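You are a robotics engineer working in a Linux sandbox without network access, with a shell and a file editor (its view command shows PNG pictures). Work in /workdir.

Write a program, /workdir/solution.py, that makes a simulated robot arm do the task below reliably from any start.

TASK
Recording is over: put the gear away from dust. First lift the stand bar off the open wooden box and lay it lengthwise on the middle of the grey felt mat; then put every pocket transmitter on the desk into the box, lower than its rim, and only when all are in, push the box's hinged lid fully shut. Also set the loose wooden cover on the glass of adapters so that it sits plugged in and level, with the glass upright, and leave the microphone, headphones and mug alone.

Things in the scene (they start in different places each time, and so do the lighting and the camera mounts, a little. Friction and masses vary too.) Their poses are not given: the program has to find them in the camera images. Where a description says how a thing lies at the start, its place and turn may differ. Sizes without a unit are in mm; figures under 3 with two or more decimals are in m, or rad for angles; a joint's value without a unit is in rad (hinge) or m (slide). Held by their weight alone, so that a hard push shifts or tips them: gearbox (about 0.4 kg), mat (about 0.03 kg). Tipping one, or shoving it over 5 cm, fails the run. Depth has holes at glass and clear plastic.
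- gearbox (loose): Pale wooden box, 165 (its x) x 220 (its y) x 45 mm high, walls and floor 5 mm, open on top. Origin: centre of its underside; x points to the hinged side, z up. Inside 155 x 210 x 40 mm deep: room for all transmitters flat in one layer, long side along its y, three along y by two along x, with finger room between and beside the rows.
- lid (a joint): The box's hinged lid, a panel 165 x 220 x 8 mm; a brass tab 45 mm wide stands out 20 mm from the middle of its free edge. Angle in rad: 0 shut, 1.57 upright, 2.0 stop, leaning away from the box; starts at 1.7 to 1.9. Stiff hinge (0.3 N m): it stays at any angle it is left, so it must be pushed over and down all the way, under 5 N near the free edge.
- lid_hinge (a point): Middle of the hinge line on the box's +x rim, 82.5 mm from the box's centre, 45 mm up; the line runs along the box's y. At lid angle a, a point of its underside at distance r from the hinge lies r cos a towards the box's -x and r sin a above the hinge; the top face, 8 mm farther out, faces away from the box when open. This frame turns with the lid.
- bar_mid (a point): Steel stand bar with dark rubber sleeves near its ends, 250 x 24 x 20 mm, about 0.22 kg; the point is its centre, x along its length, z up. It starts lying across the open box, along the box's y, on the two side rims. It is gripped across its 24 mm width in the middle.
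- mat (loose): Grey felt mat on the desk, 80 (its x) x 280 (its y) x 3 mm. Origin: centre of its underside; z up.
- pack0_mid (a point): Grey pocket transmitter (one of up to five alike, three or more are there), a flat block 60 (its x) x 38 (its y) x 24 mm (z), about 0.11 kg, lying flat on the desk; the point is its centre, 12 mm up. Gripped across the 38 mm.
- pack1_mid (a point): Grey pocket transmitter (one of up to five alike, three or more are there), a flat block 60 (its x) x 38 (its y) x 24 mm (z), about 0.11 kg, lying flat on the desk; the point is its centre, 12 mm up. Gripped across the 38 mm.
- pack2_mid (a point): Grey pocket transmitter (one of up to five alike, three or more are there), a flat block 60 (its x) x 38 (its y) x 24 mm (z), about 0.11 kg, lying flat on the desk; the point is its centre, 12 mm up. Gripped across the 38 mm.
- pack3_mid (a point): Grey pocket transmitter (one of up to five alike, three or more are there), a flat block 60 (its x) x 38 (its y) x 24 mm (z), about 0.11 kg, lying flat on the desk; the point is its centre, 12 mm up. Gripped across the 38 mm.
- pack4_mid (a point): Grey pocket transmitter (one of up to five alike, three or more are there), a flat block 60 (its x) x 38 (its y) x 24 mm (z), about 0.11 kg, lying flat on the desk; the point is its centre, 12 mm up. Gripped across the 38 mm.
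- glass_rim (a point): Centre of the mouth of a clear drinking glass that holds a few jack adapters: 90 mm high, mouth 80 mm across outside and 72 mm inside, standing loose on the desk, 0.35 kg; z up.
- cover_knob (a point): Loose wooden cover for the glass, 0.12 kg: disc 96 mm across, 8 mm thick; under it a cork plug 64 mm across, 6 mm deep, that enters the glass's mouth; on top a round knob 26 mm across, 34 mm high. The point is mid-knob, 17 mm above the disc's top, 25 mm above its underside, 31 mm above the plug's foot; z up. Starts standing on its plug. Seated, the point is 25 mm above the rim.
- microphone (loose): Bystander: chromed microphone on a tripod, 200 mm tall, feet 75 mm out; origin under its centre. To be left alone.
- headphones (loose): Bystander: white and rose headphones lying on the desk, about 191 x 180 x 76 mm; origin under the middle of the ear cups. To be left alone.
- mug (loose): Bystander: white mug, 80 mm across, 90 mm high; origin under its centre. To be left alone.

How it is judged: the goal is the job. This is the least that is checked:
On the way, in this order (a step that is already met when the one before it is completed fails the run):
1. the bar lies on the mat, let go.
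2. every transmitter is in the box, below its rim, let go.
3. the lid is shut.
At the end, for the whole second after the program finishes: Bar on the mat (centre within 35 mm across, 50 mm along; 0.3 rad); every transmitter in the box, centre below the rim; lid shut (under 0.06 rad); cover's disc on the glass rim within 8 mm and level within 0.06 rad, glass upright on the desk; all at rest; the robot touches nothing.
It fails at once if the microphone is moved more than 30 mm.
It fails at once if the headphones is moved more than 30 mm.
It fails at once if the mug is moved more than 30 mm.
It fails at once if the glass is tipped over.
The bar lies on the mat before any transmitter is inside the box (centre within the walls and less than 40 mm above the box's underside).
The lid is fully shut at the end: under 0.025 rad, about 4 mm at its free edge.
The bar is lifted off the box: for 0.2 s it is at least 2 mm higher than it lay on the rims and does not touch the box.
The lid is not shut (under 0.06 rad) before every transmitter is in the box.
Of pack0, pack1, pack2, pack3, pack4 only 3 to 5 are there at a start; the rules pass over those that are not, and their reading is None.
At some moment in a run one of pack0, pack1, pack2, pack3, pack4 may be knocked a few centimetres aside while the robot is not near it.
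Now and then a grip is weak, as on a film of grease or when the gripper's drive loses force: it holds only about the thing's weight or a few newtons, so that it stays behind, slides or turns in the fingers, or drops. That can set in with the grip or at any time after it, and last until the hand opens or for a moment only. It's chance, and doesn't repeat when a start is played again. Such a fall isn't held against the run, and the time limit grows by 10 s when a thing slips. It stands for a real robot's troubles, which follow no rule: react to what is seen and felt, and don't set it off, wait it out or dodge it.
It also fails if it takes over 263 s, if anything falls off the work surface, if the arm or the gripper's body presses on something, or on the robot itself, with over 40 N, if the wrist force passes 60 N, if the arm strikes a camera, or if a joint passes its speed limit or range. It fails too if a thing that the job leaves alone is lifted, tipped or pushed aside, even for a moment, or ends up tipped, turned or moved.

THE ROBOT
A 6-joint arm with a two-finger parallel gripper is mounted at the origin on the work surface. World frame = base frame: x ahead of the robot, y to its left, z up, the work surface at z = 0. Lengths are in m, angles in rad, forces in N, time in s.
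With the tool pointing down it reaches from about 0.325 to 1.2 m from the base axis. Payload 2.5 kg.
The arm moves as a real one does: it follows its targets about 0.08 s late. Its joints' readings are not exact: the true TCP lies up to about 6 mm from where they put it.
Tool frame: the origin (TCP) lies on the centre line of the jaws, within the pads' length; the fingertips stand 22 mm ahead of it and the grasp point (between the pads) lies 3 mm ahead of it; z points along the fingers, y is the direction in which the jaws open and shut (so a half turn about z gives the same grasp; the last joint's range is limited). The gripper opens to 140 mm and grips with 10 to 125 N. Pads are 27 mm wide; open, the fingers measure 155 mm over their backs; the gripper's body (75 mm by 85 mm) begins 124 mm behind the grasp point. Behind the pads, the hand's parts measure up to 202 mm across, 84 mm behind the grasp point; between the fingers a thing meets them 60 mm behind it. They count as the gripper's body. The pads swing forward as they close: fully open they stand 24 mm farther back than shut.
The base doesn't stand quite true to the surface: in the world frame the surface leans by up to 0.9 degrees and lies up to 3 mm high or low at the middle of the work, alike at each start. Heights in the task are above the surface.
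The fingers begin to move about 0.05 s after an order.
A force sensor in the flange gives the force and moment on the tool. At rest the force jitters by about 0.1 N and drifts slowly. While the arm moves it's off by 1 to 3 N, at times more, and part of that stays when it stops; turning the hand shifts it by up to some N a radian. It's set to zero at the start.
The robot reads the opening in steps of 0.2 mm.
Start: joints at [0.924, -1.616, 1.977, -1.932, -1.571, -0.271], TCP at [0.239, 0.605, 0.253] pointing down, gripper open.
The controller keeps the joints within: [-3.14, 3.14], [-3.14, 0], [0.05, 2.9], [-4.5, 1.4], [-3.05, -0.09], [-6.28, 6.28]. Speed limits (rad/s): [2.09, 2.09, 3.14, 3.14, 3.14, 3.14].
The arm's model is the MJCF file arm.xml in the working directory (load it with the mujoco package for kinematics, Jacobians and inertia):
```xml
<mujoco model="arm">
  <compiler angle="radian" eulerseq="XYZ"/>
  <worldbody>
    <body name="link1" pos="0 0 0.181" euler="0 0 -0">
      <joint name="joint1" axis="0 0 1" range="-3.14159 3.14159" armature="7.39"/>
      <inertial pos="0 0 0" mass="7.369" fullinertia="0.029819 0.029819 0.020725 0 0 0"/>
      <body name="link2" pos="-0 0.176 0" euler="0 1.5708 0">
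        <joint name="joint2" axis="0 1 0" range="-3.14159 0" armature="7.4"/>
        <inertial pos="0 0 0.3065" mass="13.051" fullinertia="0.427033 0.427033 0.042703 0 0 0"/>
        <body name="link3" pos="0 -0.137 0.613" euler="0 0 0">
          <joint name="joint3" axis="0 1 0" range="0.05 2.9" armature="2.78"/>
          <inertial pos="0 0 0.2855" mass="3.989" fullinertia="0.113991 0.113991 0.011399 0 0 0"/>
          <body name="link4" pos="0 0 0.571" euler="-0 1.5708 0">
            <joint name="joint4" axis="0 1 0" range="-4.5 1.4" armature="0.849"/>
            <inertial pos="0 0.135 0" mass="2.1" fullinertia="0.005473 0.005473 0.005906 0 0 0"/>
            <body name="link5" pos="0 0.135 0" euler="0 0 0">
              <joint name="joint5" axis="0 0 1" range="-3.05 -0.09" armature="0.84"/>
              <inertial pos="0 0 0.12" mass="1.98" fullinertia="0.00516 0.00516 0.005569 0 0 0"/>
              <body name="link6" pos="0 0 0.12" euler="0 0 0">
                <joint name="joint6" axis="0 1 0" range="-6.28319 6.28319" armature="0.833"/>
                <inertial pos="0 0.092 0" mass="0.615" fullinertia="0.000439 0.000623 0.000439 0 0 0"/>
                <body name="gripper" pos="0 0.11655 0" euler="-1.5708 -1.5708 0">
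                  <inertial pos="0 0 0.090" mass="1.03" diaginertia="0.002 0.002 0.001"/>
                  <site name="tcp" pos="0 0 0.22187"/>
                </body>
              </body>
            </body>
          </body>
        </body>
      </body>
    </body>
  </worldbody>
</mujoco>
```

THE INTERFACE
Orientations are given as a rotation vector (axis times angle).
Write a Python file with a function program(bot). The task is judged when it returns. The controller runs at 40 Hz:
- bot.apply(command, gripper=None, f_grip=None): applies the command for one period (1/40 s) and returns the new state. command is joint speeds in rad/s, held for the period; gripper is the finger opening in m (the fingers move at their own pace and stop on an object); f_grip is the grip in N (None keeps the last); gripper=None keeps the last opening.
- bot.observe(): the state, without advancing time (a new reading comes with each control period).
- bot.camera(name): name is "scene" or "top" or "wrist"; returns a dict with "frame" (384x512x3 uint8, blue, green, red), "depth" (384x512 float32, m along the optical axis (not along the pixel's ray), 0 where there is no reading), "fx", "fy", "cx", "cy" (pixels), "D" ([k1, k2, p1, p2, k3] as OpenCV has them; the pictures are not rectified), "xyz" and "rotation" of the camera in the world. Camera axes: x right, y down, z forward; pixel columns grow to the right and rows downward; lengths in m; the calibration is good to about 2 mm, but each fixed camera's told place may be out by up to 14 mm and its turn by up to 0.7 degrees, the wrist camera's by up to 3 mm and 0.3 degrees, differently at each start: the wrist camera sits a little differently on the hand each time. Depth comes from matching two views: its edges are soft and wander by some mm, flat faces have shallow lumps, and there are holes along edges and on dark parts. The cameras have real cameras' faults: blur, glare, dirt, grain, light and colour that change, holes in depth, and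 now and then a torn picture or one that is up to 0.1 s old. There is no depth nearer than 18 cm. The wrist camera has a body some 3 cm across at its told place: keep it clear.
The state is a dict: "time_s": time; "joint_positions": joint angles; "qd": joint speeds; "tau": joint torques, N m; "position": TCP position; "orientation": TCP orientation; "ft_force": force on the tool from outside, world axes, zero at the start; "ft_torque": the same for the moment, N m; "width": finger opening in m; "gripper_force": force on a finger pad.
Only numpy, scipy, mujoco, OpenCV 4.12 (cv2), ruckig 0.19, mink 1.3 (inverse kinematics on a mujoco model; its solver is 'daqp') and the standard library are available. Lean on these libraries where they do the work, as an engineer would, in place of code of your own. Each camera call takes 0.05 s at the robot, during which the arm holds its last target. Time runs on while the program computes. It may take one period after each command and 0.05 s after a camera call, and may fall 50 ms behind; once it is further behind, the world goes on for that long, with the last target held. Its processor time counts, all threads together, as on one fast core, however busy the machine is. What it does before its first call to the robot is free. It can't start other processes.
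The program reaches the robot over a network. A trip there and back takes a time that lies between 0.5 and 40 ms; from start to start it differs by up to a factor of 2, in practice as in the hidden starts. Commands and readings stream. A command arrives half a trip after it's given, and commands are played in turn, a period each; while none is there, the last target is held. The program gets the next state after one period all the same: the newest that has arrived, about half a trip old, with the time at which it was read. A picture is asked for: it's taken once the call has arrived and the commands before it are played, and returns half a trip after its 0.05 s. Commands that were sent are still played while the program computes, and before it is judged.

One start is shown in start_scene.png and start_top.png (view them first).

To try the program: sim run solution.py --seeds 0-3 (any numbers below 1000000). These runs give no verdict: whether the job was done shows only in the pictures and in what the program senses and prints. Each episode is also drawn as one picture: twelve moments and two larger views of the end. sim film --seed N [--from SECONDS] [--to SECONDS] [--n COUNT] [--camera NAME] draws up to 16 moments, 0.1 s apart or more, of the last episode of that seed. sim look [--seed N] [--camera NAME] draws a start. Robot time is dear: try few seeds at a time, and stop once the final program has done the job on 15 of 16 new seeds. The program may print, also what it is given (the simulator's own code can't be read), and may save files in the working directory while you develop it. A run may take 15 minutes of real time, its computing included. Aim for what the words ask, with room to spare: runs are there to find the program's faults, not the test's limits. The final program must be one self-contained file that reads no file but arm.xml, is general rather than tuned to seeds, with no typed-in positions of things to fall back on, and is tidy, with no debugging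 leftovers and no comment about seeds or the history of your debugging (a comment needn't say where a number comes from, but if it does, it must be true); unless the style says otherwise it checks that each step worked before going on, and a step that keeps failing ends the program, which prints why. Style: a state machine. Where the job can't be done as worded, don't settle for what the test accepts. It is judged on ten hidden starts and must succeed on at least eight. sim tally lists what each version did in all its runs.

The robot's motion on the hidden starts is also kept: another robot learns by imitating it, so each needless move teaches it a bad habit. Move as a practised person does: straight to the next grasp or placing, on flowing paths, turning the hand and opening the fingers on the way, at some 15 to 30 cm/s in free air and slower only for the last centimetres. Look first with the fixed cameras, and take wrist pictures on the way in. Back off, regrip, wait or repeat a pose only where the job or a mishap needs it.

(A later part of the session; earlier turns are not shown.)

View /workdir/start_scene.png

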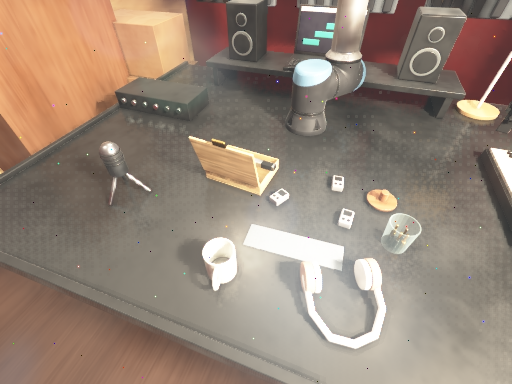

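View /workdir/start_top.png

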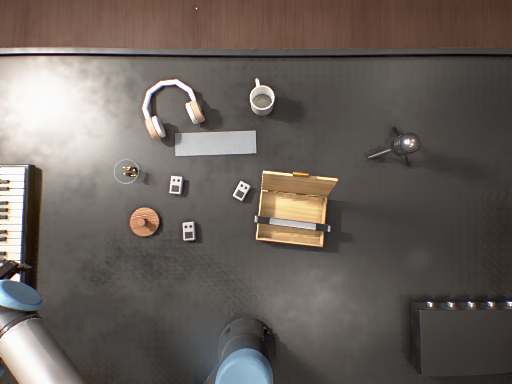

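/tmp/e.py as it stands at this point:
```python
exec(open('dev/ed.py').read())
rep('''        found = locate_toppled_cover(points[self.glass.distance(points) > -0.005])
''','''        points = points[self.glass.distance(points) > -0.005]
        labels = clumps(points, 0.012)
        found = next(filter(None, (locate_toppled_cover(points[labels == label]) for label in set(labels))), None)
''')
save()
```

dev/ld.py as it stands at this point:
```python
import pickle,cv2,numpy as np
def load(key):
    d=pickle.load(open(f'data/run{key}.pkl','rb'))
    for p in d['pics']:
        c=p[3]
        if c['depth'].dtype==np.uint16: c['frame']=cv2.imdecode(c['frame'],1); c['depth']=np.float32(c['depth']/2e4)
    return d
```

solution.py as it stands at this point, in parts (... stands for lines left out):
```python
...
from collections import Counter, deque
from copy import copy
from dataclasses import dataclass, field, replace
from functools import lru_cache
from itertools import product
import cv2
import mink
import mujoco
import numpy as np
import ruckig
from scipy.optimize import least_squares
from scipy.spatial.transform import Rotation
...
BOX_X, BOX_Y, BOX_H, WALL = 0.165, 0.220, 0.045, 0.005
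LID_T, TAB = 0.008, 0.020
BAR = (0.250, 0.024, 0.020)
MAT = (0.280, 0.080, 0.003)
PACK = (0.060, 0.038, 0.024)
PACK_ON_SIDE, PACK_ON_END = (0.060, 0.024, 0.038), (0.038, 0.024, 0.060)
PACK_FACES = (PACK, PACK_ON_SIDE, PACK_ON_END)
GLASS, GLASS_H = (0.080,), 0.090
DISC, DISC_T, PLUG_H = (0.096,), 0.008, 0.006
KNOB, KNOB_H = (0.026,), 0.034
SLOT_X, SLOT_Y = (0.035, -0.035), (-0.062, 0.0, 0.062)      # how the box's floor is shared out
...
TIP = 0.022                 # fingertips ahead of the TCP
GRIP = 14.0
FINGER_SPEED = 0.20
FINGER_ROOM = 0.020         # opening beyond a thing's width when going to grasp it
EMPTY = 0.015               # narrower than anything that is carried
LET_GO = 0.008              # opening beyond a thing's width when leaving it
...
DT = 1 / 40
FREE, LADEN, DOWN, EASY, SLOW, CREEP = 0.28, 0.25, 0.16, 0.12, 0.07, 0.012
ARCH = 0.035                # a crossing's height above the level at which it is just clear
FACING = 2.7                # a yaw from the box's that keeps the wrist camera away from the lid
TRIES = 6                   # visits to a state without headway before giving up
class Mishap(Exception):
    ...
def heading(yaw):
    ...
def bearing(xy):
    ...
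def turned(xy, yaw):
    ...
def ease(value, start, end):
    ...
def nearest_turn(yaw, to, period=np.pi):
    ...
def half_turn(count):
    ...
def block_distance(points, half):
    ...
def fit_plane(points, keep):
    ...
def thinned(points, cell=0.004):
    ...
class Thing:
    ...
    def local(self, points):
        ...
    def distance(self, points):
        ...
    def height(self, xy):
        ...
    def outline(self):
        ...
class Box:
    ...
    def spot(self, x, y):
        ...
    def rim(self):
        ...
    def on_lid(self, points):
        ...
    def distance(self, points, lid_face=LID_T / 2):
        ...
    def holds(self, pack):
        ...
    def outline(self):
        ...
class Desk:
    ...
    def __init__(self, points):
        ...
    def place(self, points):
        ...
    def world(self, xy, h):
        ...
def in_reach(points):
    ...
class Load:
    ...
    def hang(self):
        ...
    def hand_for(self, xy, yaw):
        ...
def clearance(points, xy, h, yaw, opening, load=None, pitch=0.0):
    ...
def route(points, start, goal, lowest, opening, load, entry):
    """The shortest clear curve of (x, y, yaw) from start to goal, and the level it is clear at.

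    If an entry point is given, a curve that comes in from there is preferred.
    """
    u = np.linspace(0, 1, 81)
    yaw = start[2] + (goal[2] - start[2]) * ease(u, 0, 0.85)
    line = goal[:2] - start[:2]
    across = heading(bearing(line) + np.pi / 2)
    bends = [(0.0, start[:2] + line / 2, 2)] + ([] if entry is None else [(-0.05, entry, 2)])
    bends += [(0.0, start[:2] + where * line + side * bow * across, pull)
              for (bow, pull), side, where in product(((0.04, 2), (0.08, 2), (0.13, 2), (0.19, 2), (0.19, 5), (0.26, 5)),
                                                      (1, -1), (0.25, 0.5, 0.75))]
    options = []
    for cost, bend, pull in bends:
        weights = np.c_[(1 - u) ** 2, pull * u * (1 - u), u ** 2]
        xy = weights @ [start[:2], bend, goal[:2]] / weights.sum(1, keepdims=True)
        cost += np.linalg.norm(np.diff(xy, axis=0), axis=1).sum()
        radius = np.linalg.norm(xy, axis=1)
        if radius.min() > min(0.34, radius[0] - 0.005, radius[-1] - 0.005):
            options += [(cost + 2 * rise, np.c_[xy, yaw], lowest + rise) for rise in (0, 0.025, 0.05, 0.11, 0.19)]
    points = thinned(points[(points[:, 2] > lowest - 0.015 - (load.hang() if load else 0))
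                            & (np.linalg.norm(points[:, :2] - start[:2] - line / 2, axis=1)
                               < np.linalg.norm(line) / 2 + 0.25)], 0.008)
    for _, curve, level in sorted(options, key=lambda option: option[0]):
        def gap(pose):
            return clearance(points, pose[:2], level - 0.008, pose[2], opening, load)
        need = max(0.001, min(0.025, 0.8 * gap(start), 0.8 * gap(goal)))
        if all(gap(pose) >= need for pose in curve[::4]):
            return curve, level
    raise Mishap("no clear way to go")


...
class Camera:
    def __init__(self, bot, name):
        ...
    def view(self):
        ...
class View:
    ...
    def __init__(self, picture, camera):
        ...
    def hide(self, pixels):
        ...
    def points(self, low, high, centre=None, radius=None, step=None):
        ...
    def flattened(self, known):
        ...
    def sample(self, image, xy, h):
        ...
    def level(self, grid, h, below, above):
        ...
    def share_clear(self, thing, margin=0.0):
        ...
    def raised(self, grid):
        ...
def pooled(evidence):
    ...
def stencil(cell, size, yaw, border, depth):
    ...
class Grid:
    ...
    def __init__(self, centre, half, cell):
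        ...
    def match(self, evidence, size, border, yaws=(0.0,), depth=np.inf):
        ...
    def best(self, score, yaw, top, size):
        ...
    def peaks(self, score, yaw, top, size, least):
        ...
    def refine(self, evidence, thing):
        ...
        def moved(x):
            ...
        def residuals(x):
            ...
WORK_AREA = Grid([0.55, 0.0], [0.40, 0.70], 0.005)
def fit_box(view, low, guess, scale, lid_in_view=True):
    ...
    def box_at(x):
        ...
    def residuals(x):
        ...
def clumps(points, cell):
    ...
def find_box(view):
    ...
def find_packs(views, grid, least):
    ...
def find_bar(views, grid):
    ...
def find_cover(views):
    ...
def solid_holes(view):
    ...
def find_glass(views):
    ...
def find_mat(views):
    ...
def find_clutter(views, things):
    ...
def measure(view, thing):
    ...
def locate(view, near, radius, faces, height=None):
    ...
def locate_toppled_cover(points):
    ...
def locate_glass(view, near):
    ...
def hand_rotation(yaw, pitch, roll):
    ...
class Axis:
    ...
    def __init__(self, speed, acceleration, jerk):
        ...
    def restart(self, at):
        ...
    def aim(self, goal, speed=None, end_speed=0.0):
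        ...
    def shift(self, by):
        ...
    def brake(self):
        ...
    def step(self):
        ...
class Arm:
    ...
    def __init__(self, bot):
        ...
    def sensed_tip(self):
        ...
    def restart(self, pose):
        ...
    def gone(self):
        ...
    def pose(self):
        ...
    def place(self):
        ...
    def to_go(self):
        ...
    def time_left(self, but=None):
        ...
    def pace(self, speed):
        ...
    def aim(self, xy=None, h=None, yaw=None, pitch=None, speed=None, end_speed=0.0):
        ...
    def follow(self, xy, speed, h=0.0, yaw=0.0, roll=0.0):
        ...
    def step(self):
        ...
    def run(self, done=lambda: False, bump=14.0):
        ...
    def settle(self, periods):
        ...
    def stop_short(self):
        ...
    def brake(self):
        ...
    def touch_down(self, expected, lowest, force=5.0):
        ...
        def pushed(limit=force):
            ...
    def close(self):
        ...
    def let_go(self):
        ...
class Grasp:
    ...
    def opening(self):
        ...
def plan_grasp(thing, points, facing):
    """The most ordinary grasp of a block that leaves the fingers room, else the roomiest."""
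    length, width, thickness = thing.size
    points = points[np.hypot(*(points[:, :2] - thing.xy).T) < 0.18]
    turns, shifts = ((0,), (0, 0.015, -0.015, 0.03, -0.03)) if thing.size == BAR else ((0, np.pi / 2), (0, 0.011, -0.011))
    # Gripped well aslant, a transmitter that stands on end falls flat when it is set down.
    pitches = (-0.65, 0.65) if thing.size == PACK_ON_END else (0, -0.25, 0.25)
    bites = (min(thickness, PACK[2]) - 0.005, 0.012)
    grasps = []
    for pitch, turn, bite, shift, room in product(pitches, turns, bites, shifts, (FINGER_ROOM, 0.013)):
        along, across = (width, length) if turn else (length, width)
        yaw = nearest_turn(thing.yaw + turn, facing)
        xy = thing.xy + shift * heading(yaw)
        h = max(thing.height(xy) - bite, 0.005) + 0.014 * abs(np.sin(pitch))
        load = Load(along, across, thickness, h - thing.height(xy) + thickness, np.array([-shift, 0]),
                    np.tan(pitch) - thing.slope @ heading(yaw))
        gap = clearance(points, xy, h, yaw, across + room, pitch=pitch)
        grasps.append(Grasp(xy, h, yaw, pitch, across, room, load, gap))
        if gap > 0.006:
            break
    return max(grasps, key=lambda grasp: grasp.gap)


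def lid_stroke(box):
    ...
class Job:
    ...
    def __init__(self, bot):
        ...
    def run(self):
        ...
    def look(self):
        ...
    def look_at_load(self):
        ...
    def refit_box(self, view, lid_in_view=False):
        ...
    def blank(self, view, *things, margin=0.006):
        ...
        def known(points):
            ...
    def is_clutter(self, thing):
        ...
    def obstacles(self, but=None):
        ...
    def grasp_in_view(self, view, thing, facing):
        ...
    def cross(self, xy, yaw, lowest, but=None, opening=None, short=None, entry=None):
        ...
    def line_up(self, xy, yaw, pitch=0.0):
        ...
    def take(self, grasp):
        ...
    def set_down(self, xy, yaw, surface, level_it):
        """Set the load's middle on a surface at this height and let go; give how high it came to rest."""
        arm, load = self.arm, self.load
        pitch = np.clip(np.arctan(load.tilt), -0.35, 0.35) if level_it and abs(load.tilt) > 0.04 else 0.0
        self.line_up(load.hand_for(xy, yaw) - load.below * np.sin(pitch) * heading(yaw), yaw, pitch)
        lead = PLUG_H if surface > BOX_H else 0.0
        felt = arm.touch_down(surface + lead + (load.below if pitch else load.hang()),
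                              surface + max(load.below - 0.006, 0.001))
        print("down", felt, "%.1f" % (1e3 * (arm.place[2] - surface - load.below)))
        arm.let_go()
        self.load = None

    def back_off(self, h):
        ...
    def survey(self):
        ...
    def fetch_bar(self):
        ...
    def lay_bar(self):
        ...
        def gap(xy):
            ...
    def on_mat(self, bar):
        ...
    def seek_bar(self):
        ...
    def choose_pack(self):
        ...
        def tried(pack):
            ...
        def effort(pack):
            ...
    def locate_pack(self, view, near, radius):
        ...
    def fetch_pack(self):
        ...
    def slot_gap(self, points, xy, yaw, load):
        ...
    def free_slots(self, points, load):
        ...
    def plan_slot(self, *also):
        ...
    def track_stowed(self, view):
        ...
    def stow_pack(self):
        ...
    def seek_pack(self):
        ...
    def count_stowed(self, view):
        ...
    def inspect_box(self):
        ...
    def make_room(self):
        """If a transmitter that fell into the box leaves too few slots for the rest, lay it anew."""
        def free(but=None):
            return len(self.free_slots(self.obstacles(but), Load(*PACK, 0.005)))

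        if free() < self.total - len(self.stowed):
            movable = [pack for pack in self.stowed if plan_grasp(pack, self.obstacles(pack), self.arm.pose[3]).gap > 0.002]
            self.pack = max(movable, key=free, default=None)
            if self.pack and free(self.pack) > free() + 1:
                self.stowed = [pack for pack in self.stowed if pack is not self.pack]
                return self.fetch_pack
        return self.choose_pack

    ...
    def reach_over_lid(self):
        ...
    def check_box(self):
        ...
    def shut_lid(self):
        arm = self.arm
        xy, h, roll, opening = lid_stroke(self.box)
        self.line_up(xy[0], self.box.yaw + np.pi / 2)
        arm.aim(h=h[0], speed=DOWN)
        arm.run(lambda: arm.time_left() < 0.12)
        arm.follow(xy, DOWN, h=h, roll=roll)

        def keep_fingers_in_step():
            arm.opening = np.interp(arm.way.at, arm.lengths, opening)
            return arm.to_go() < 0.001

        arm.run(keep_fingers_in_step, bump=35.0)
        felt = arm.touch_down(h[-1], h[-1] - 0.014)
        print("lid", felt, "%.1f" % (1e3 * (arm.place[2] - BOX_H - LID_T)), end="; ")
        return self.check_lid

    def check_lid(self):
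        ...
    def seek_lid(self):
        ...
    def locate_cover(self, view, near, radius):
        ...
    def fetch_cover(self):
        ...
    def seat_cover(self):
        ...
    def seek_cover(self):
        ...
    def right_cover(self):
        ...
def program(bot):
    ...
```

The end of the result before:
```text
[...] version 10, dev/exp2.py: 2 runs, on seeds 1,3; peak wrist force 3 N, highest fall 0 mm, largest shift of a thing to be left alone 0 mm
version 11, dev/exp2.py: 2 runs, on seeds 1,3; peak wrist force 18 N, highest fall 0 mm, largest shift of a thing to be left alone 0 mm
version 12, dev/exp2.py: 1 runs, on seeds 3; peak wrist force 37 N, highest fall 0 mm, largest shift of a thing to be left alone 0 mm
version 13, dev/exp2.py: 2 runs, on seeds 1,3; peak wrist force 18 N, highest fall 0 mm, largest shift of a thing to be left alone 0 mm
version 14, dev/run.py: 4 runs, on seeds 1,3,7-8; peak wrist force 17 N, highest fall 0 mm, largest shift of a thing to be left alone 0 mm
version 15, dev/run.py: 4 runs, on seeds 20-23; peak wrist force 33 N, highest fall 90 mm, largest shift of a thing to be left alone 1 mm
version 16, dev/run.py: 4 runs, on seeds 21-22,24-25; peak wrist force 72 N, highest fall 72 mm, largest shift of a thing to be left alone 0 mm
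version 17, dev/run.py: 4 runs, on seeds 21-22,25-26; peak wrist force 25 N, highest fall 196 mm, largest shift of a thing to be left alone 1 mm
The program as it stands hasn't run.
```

```bash
cd /workdir && cat > /tmp/e.py <<'EOF'
exec(open('dev/ed.py').read())
import re
s=re.sub(r'\n +print\("(load s|take w|down"|clear %|lid"|cover s|toppled").*','',s)
rep('''        felt = arm.touch_down(surface + lead + (load.below if pitch else load.hang()),
                              surface + max(load.below - 0.006, 0.001))''','''        arm.touch_down(surface + lead + (load.below if pitch else load.hang()), surface + max(load.below - 0.006, 0.001))''')
rep(" and let go; give how high it came to rest."," and let go.")
rep("        felt = arm.touch_down(h[-1], h[-1] - 0.014)","        arm.touch_down(h[-1], h[-1] - 0.018)")
save()
EOF
python /tmp/e.py; grep -n "print" solution.py; awk 'length>120{print FILENAME": "FNR": "length}' solution.py; python -m pyflakes solution.py 2>&1 | head; cat dev/rp.py; cat /tmp/b.py
```

```text
875:                print(f"Giving up: {state.__name__} keeps failing ({reason}).")
881:                print(f"{self.arm.state['time_s']:.1f} s, {state.__name__}: {reason}")
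885:        print(f"Done: bar on the mat, {len(self.stowed)} transmitters in the box, lid shut, cover on the glass.")
solution.py: 244: 121
solution.py: 804: 122
solution.py: 1022: 121
solution.py: 1259: 124
import sys,pickle,time; sys.path.insert(0,'.')
import solution as S
from solution import *
cv2.setNumThreads(1)
np.set_printoptions(precision=4,suppress=True,linewidth=200)
class FB:
    def __init__(s,d): s.d=d; s.i=0; s.st=d['log'][0][3]
    def observe(s): return s.st
    def camera(s,n): s.i+=1; assert s.d['pics'][s.i-1][1]==n; return s.d['pics'][s.i-1][3]
def restore(key,pic):
    "job as at the start of the state in which picture `pic` was taken, arm as at the picture"
    d=__import__('ld').load(key); b=FB(d); j=Job(b); j.look()
    e=[e for e in d['ev'] if e[3]<=pic][-1]; snap=pickle.loads(e[4])
    mk=lambda k,v: None if v is None else {'box':Box,'load':Load}.get(k,Thing)(**v)
    for k,v in snap.items():
        setattr(j,k,v if k in('total','clutter','mount') else [mk(k,x) for x in v] if isinstance(v,list) else mk(k,v))
    for c,s in zip(j.fixed,e[5]): c.shift=s
    j.aligned=pic>3; l=d['log'][d['pics'][pic][2]-1]; j.arm.state=l[3]; j.arm.restart(l[4]); b.i=pic
    if j.load: j.arm.held=l[3]['width']
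    return j
def draw(pts,fn='pics/a.png'):
    im=np.zeros((450,750,3),'u1')
    for p in pts[np.argsort(pts[:,2])]: cv2.circle(im,(int(375-p[1]*500),int(500-p[0]*500)),1,cv2.applyColorMap(np.uint8([[min(255,p[2]*1200)]]),cv2.COLORMAP_TURBO)[0,0].tolist(),-1)
    return im
import sys; sys.path.insert(0,'dev')
from rp import *
class B:
    def __init__(s,d): s.d=d
    def camera(s,n): return s.d[n][0]
    def observe(s): return s.d['state']
ims=[]
for i in range(12):
    j=Job(B(pickle.load(open(f'data/start{i}.pkl','rb')))); j.survey(); im=draw(j.obstacles()); t=time.process_time()
    y=nearest_turn(j.bar.yaw,1.5); c,l=route(j.obstacles(j.bar),np.r_[j.bar.xy,y],np.r_[j.mat.xy,nearest_turn(j.mat.yaw,y)],.065,.024,Load(*BAR,.005),None); t=time.process_time()-t
    c2,l2=route(j.obstacles(j.bar),np.r_[.24,.6,1.2],np.r_[j.bar.xy,y],.08,.044,None,None)
    print(i,j.total,l,l2,'%.3f'%t)
    for q in(c,c2): cv2.polylines(im,[np.int32(np.c_[375-q[:,1]*500,500-q[:,0]*500])],False,(255,255,255))
    ims.append(im[:,:650])
cv2.imwrite('pics/a.png',np.vstack([np.hstack(ims[i:i+3]) for i in (0,3,6,9)]))
```

```bash
cd /workdir && cat > /tmp/c.py <<'EOF'
import sys; sys.path.insert(0,'dev')
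from rp import *
import ld
d=ld.load('51161')
print([(e[0],e[3]) for e in d['ev']][:8])
e=[e for e in d['ev'] if e[0]=='lay_bar'][0]
j=restore('51161',e[3]); j.load=Load(*BAR,.005)
pts=j.obstacles(j.bar); im=draw(pts)
y=nearest_turn(j.bar.yaw,1.5); print(j.box,j.bar,j.mat)
c,l=route(pts,np.r_[j.bar.xy,y],np.r_[j.mat.xy,nearest_turn(j.mat.yaw,y)],.065,.024,j.load,None); print(l)
cv2.polylines(im,[np.int32(np.c_[375-c[:,1]*500,500-c[:,0]*500])],False,(255,255,255))
for t in (j.bar,j.mat):
    for p in t.outline(): cv2.circle(im,(int(375-p[1]*500),int(500-p[0]*500)),1,(255,0,255),-1)
cv2.imwrite('pics/a.png',cv2.resize(im,None,fx=1.6,fy=1.6))
EOF
python /tmp/c.py
```

View /workdir/pics/a.png

```text
[('survey', 0), ('fetch_bar', 3), ('lay_bar', 4), ('seek_bar', 5), ('fetch_bar', 6), ('lay_bar', 7), ('choose_pack', 9), ('fetch_pack', 11)]
Box(xy=array([ 0.5016, -0.1885]), yaw=np.float64(0.08330891914324971), lid=np.float64(1.873857695550609)) Thing(xy=array([ 0.5074, -0.1853]), yaw=np.float64(1.6105756061896774), top=np.float64(0.06454826716967), size=(0.25, 0.024, 0.02), score=0.9375368296994696, slope=array([0.0063, 0.0001])) Thing(xy=array([0.6928, 0.0521]), yaw=np.float64(1.5457963267948966), top=0.003, size=(0.28, 0.08, 0.003), score=0.547193169593811, slope=array([0., 0.]))
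0.255
```

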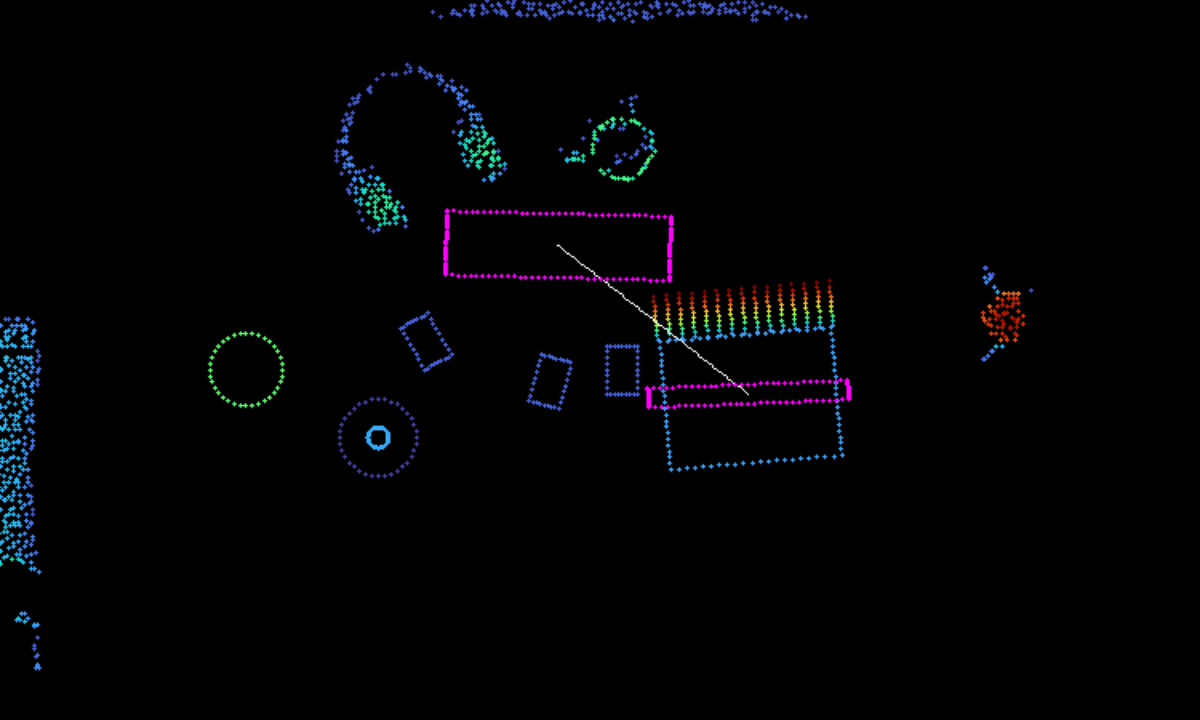

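```bash
cd /workdir && cat > /tmp/e.py <<'EOF'
exec(open('dev/ed.py').read())
between("    bends += [(0.0, start[:2] + where","    options = []","""    bows = ((0.04, 2), (0.08, 2), (0.13, 2), (0.19, 2), (0.19, 5), (0.26, 5))
    bends += [(0.0, start[:2] + where * line + side * bow * across, pull) for (bow, pull), side in product(bows, (1, -1))
              for where in ((0.25, 0.5, 0.75) if pull == 2 else (0.0, 0.25, 0.5, 0.75, 1.0))]
""")
rep("""    bends += [(0.0, start[:2] + where * line + side * bow * across, pull) for (bow, pull), side in product(bows, (1, -1))
""","""    bends += [(0.0, start[:2] + where * line + side * bow * across, pull)
              for (bow, pull), side in product(bows, (1, -1))
""")
rep("""    turns, shifts = ((0,), (0, 0.015, -0.015, 0.03, -0.03)) if thing.size == BAR else ((0, np.pi / 2), (0, 0.011, -0.011))
""","""    turns = (0,) if thing.size == BAR else (0, np.pi / 2)
    shifts = (0, 0.015, -0.015, 0.03, -0.03) if thing.size == BAR else (0, 0.011, -0.011)
""")
rep("""        arm.touch_down(surface + lead + (load.below if pitch else load.hang()), surface + max(load.below - 0.006, 0.001))""",
"""        arm.touch_down(surface + lead + (load.below if pitch else load.hang()),
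                       surface + max(load.below - 0.006, 0.001))""")
rep("""            movable = [pack for pack in self.stowed if plan_grasp(pack, self.obstacles(pack), self.arm.pose[3]).gap > 0.002]""",
"""            movable = [pack for pack in self.stowed
                       if plan_grasp(pack, self.obstacles(pack), self.arm.pose[3]).gap > 0.002]""")
save()
EOF
python /tmp/e.py; python /tmp/c.py; cp pics/a.png pics/c.png; python /tmp/b.py; awk 'length>120{print FILENAME": "FNR": "length}' solution.py
```

View /workdir/pics/c.png

```text
[('survey', 0), ('fetch_bar', 3), ('lay_bar', 4), ('seek_bar', 5), ('fetch_bar', 6), ('lay_bar', 7), ('choose_pack', 9), ('fetch_pack', 11)]
Box(xy=array([ 0.5016, -0.1885]), yaw=np.float64(0.08330891914324971), lid=np.float64(1.873857695550609)) Thing(xy=array([ 0.5074, -0.1853]), yaw=np.float64(1.6105756061896774), top=np.float64(0.06454826716967), size=(0.25, 0.024, 0.02), score=0.9375368296994696, slope=array([0.0063, 0.0001])) Thing(xy=array([0.6928, 0.0521]), yaw=np.float64(1.5457963267948966), top=0.003, size=(0.28, 0.08, 0.003), score=0.547193169593811, slope=array([0., 0.]))
0.065
0 3 0.115 0.08 0.129
1 4 0.065 0.08 0.007
2 3 0.065 0.08 0.020
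3 3 0.065 0.08 0.009
4 4 0.065 0.08 0.030
5 4 0.065 0.08 0.007
6 5 0.065 0.08 0.024
7 4 0.065 0.08 0.007
8 3 0.065 0.08 0.056
9 4 0.065 0.08 0.021
10 4 0.065 0.08 0.007
11 3 0.065 0.08 0.022
```

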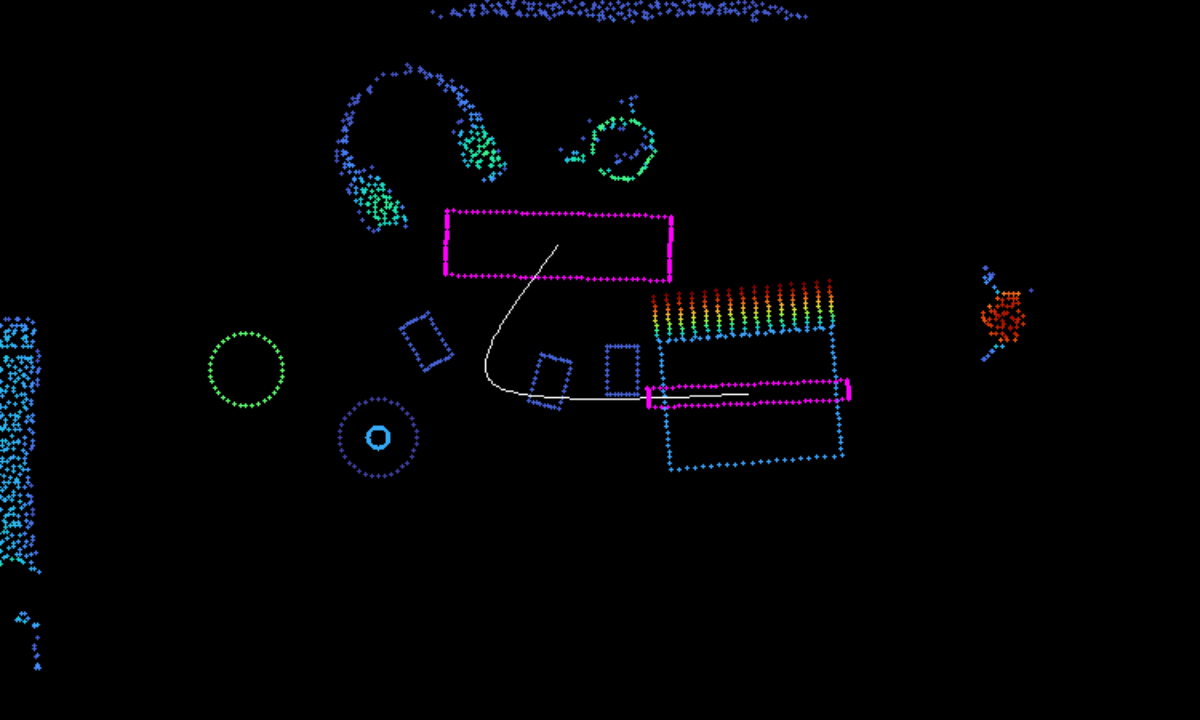

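```bash
cd /workdir && sim run solution.py --seeds 100-103; ls -t pics | head -5
```

```text
seed 100: ran (58.7 s, 1.59 s of it while the program computed)
  peaks (forces smoothed over 0.04 s; joint_speed as a share of its limit): {'wrist_N': 14.43, 'joint_speed': 0.6}
  printed:
    28.5 s, stow_pack: it slipped in the fingers
    Done: bar on the mat, 4 transmitters in the box, lid shut, cover on the glass.
seed 101: ran (64.46 s, 1.93 s of it while the program computed)
  peaks (forces smoothed over 0.04 s; joint_speed as a share of its limit): {'wrist_N': 19.35, 'joint_speed': 0.6}
  printed:
    0.0 s, survey: the box is not to be seen
    Done: bar on the mat, 5 transmitters in the box, lid shut, cover on the glass.
seed 102: ran (53.36 s, 1.65 s of it while the program computed)
  peaks (forces smoothed over 0.04 s; joint_speed as a share of its limit): {'wrist_N': 16.07, 'joint_speed': 0.6}
  printed:
    Done: bar on the mat, 4 transmitters in the box, lid shut, cover on the glass.
seed 103: ran (52.62 s, 1.73 s of it while the program computed)
  peaks (forces smoothed over 0.04 s; joint_speed as a share of its limit): {'wrist_N': 14.93, 'joint_speed': 0.63}
  printed:
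    Done: bar on the mat, 3 transmitters in the box, lid shut, cover on the glass.
seed 100 drawn, picture: /workdir/pics/film_54_100.png
seed 101 drawn, picture: /workdir/pics/film_54_101.png
seed 102 drawn, picture: /workdir/pics/film_54_102.png
seed 103 drawn, picture: /workdir/pics/film_54_103.png
4 run
film_54_103.png
film_54_102.png
film_54_101.png
film_54_100.png
a.png
```

View /workdir/pics/film_54_100.png

View /workdir/pics/film_54_101.png

View /workdir/pics/film_54_102.png

View /workdir/pics/film_54_103.png

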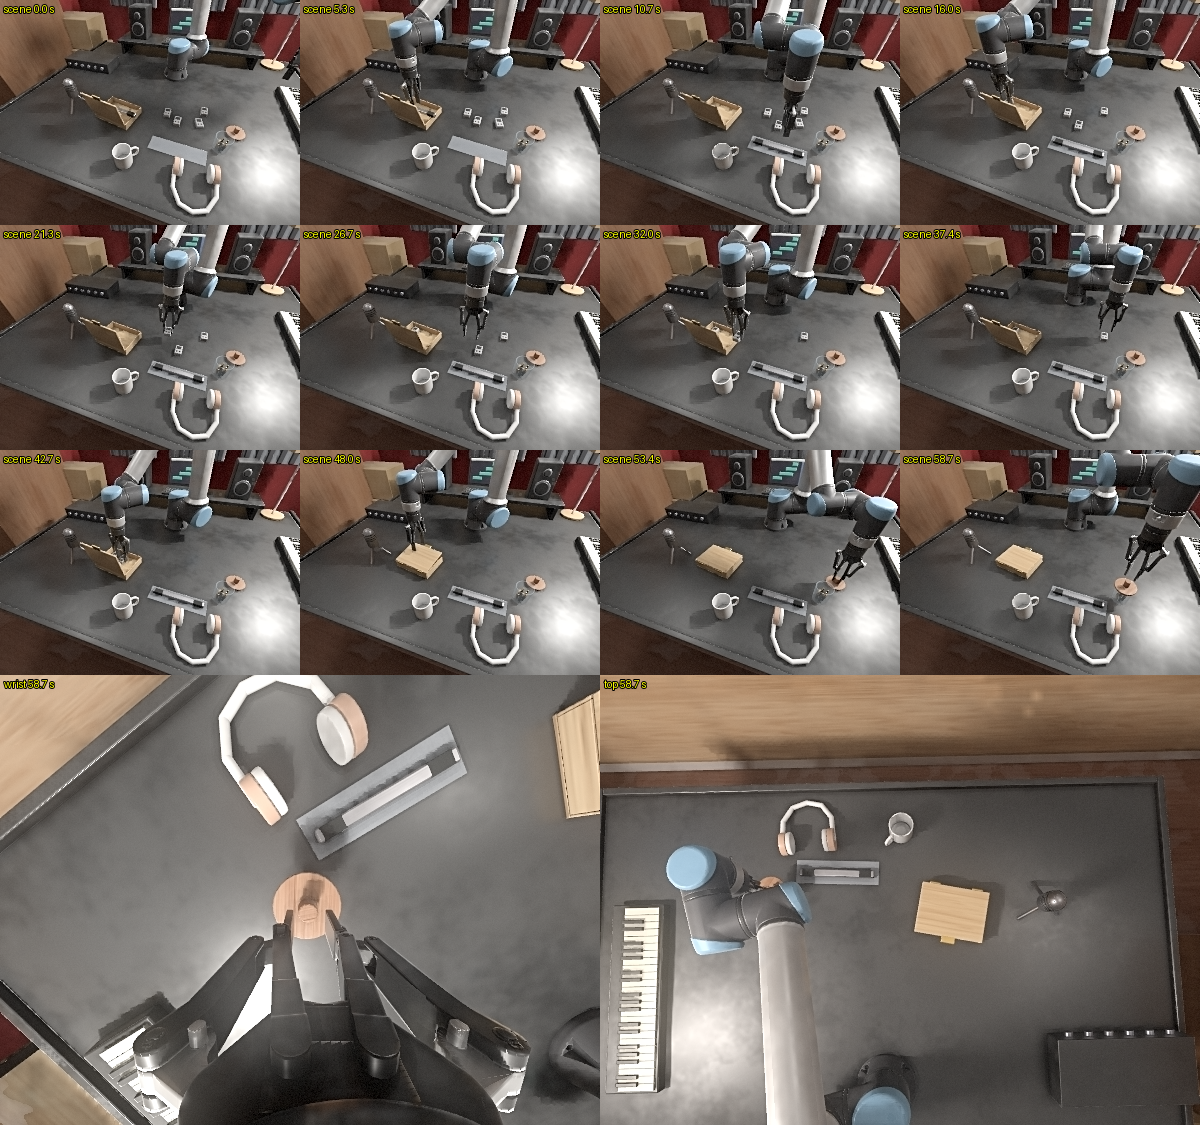

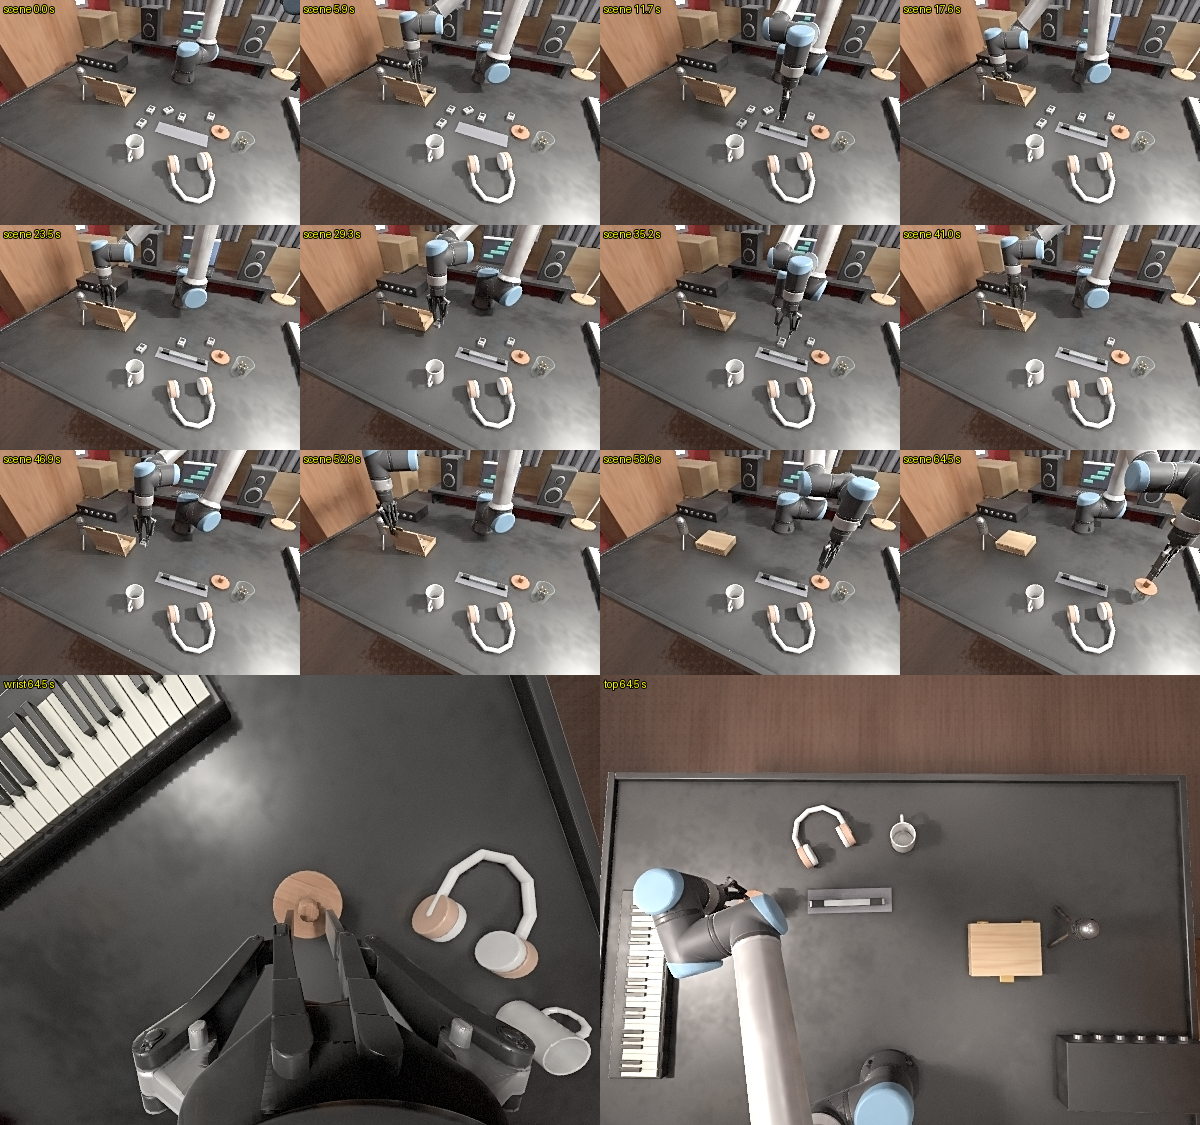

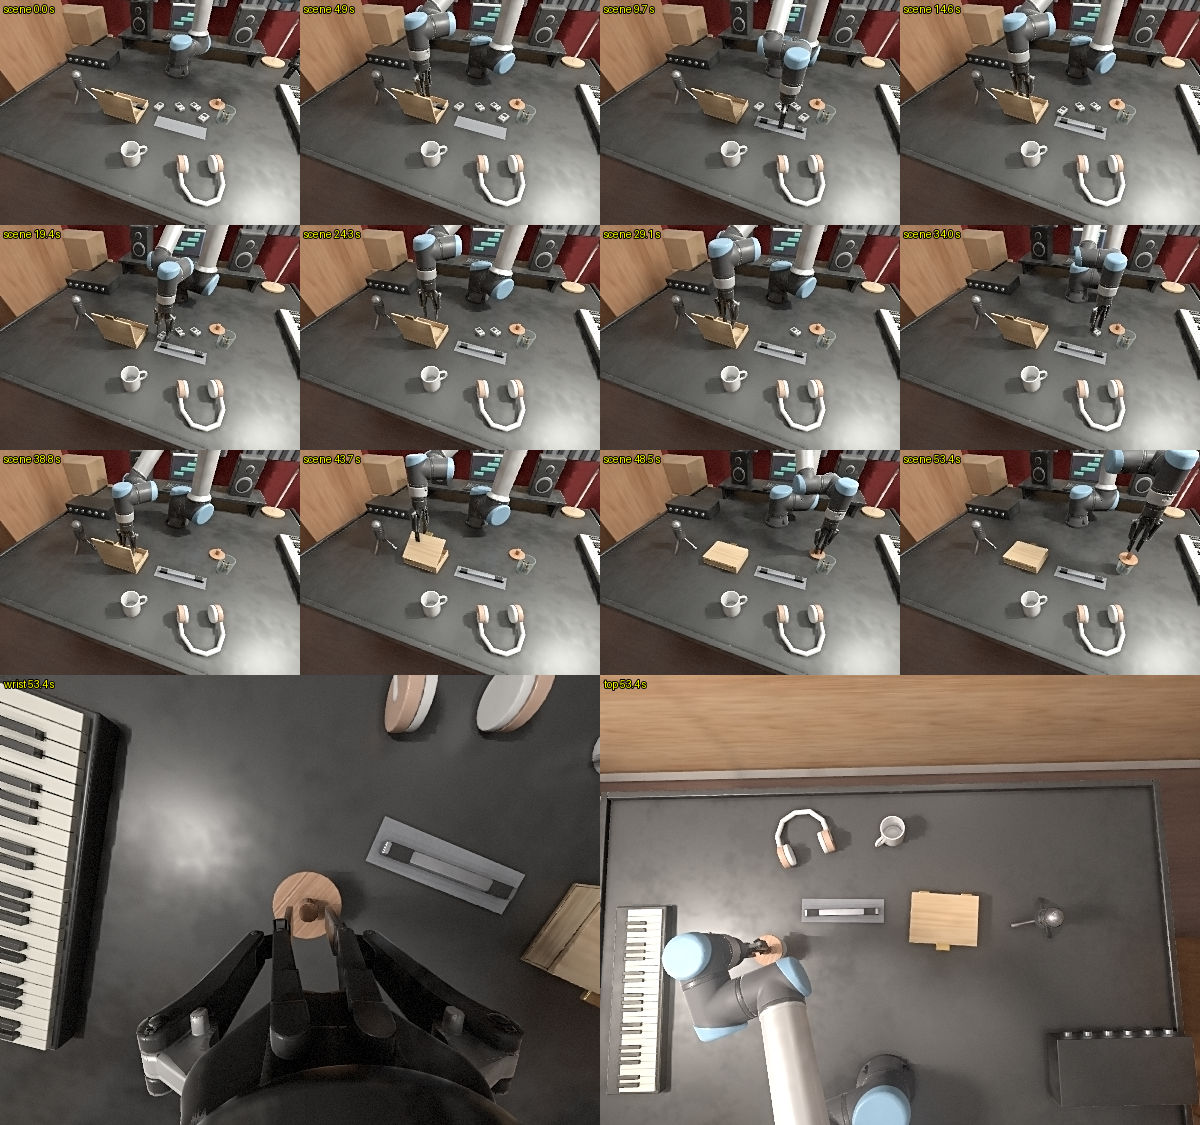

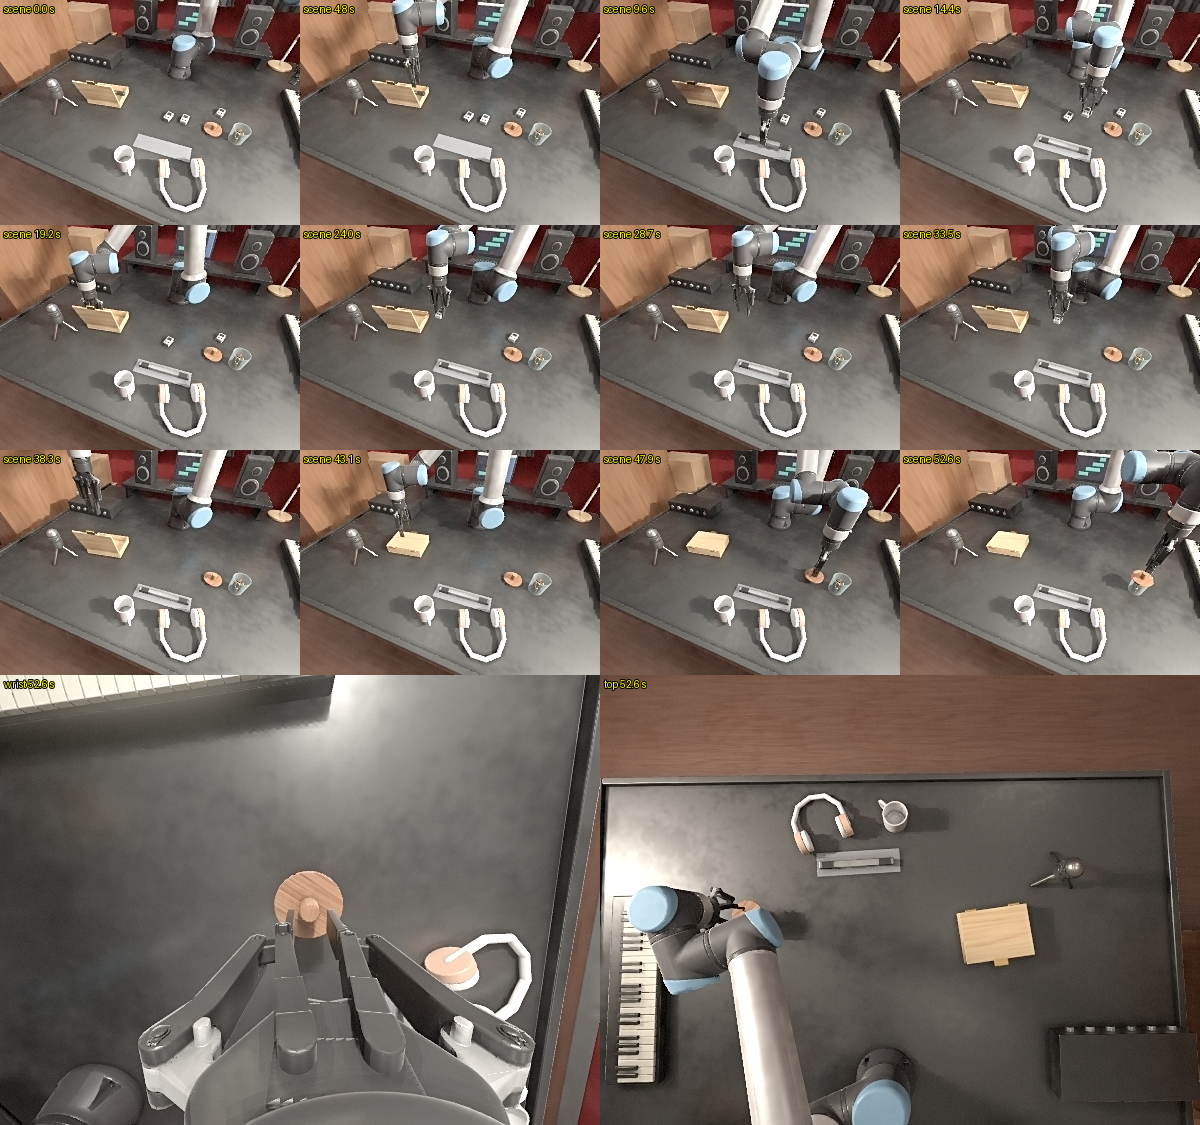

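```bash
cd /workdir && ls dev; cat dev/t2.py; cat > dev/cap101.py <<'EOF'
import pickle
def program(bot):
    d=dict(state=bot.observe())
    for n in ('wrist','top','scene'): d[n]=[bot.camera(n) for _ in range(1 if n=='wrist' else 6)]
    pickle.dump(d,open('data/start101.pkl','wb'))
EOF
sim run dev/cap101.py --seeds 101 | head -2
cat > /tmp/d.py <<'EOF'
import sys; sys.path.insert(0,'dev')
from rp import *
d=pickle.load(open('data/start101.pkl','rb')); ims=[]
for n in('top','scene'):
    for p in d[n]:
        class B: camera=lambda s,n:p
        v=Camera(B(),n).view()
        try: print(n,find_box(v))
        except Mishap as m: print(n,m)
    ims.append(draw(v.points(.11,.2)))
cv2.imwrite('pics/a.png',np.hstack(ims))
EOF
python /tmp/d.py
```

View /workdir/pics/a.png

```text
a1.py
cap.py
ed.py
exp1.py
exp2.py
exp2_tail.py
hm.py
ld.py
mk.py
p1_head.py
pics.py
plot.py
rec.py
rp.py
run.py
t1.py
t2.py
t3.py
view.py
# dry run of the survey and the planners on the saved starts
import sys,pickle,time; sys.path.insert(0,'.')
from solution import *
cv2.setNumThreads(1)
np.set_printoptions(precision=3,suppress=True,linewidth=160)
class B:
    def __init__(s,d): s.d=d
    def camera(s,n): return s.d[n][0]
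    def observe(s): return s.d['state']
for i in range(12):
    j=Job(B(pickle.load(open(f'data/start{i}.pkl','rb')))); t=time.process_time(); j.survey(); t1=time.process_time()
    print(i,'t%.2f'%(t1-t),j.total,'bar',j.box.rim().local(j.bar.xy),'%.2f'%j.bar.score,'mat %.2f gl %.2f cov %.2f'%(j.mat.score,j.glass.score,j.cover.score),len(j.clutter),end=' ')
    j.choose_pack(); print('choose %.2f'%(time.process_time()-t1),len(j.loose),[(round(g.opening*1e3),round(g.h*1e3),round(g.load.offset[0]*1e3),round(g.gap*1e3)) for g in [plan_grasp(p,j.obstacles(p),np.pi) for p in j.loose]])
seed 101: ran (2.15 s)
  peaks (forces smoothed over 0.04 s; joint_speed as a share of its limit): {'wrist_N': 0.03, 'joint_speed': 0.0}
top Box(xy=array([ 0.4249, -0.3664]), yaw=np.float64(0.03395712556247873), lid=np.float64(1.8664690076680337))
top Box(xy=array([ 0.425, -0.366]), yaw=np.float64(0.04275748473418424), lid=np.float64(1.8694203783129546))
top Box(xy=array([ 0.4258, -0.3664]), yaw=np.float64(0.04601567056472805), lid=np.float64(1.8629657846878989))
top Box(xy=array([ 0.426 , -0.3669]), yaw=np.float64(0.03723731049926372), lid=np.float64(1.8704640311494372))
top Box(xy=array([ 0.4258, -0.3674]), yaw=np.float64(0.033424214956107125), lid=np.float64(1.865596918003196))
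top Box(xy=array([ 0.4253, -0.3674]), yaw=np.float64(0.04507295460201113), lid=np.float64(1.8738912534464072))
scene the box is not to be seen
scene the box is not to be seen
scene the box is not to be seen
scene Box(xy=array([ 0.433, -0.363]), yaw=np.float64(0.04942105612005165), lid=np.float64(1.8588235701969216))
scene Box(xy=array([ 0.4338, -0.3621]), yaw=np.float64(0.05247264286444153), lid=np.float64(1.855413589866799))
scene Box(xy=array([ 0.4332, -0.3628]), yaw=np.float64(0.053203486300608865), lid=np.float64(1.8587899194584854))
```

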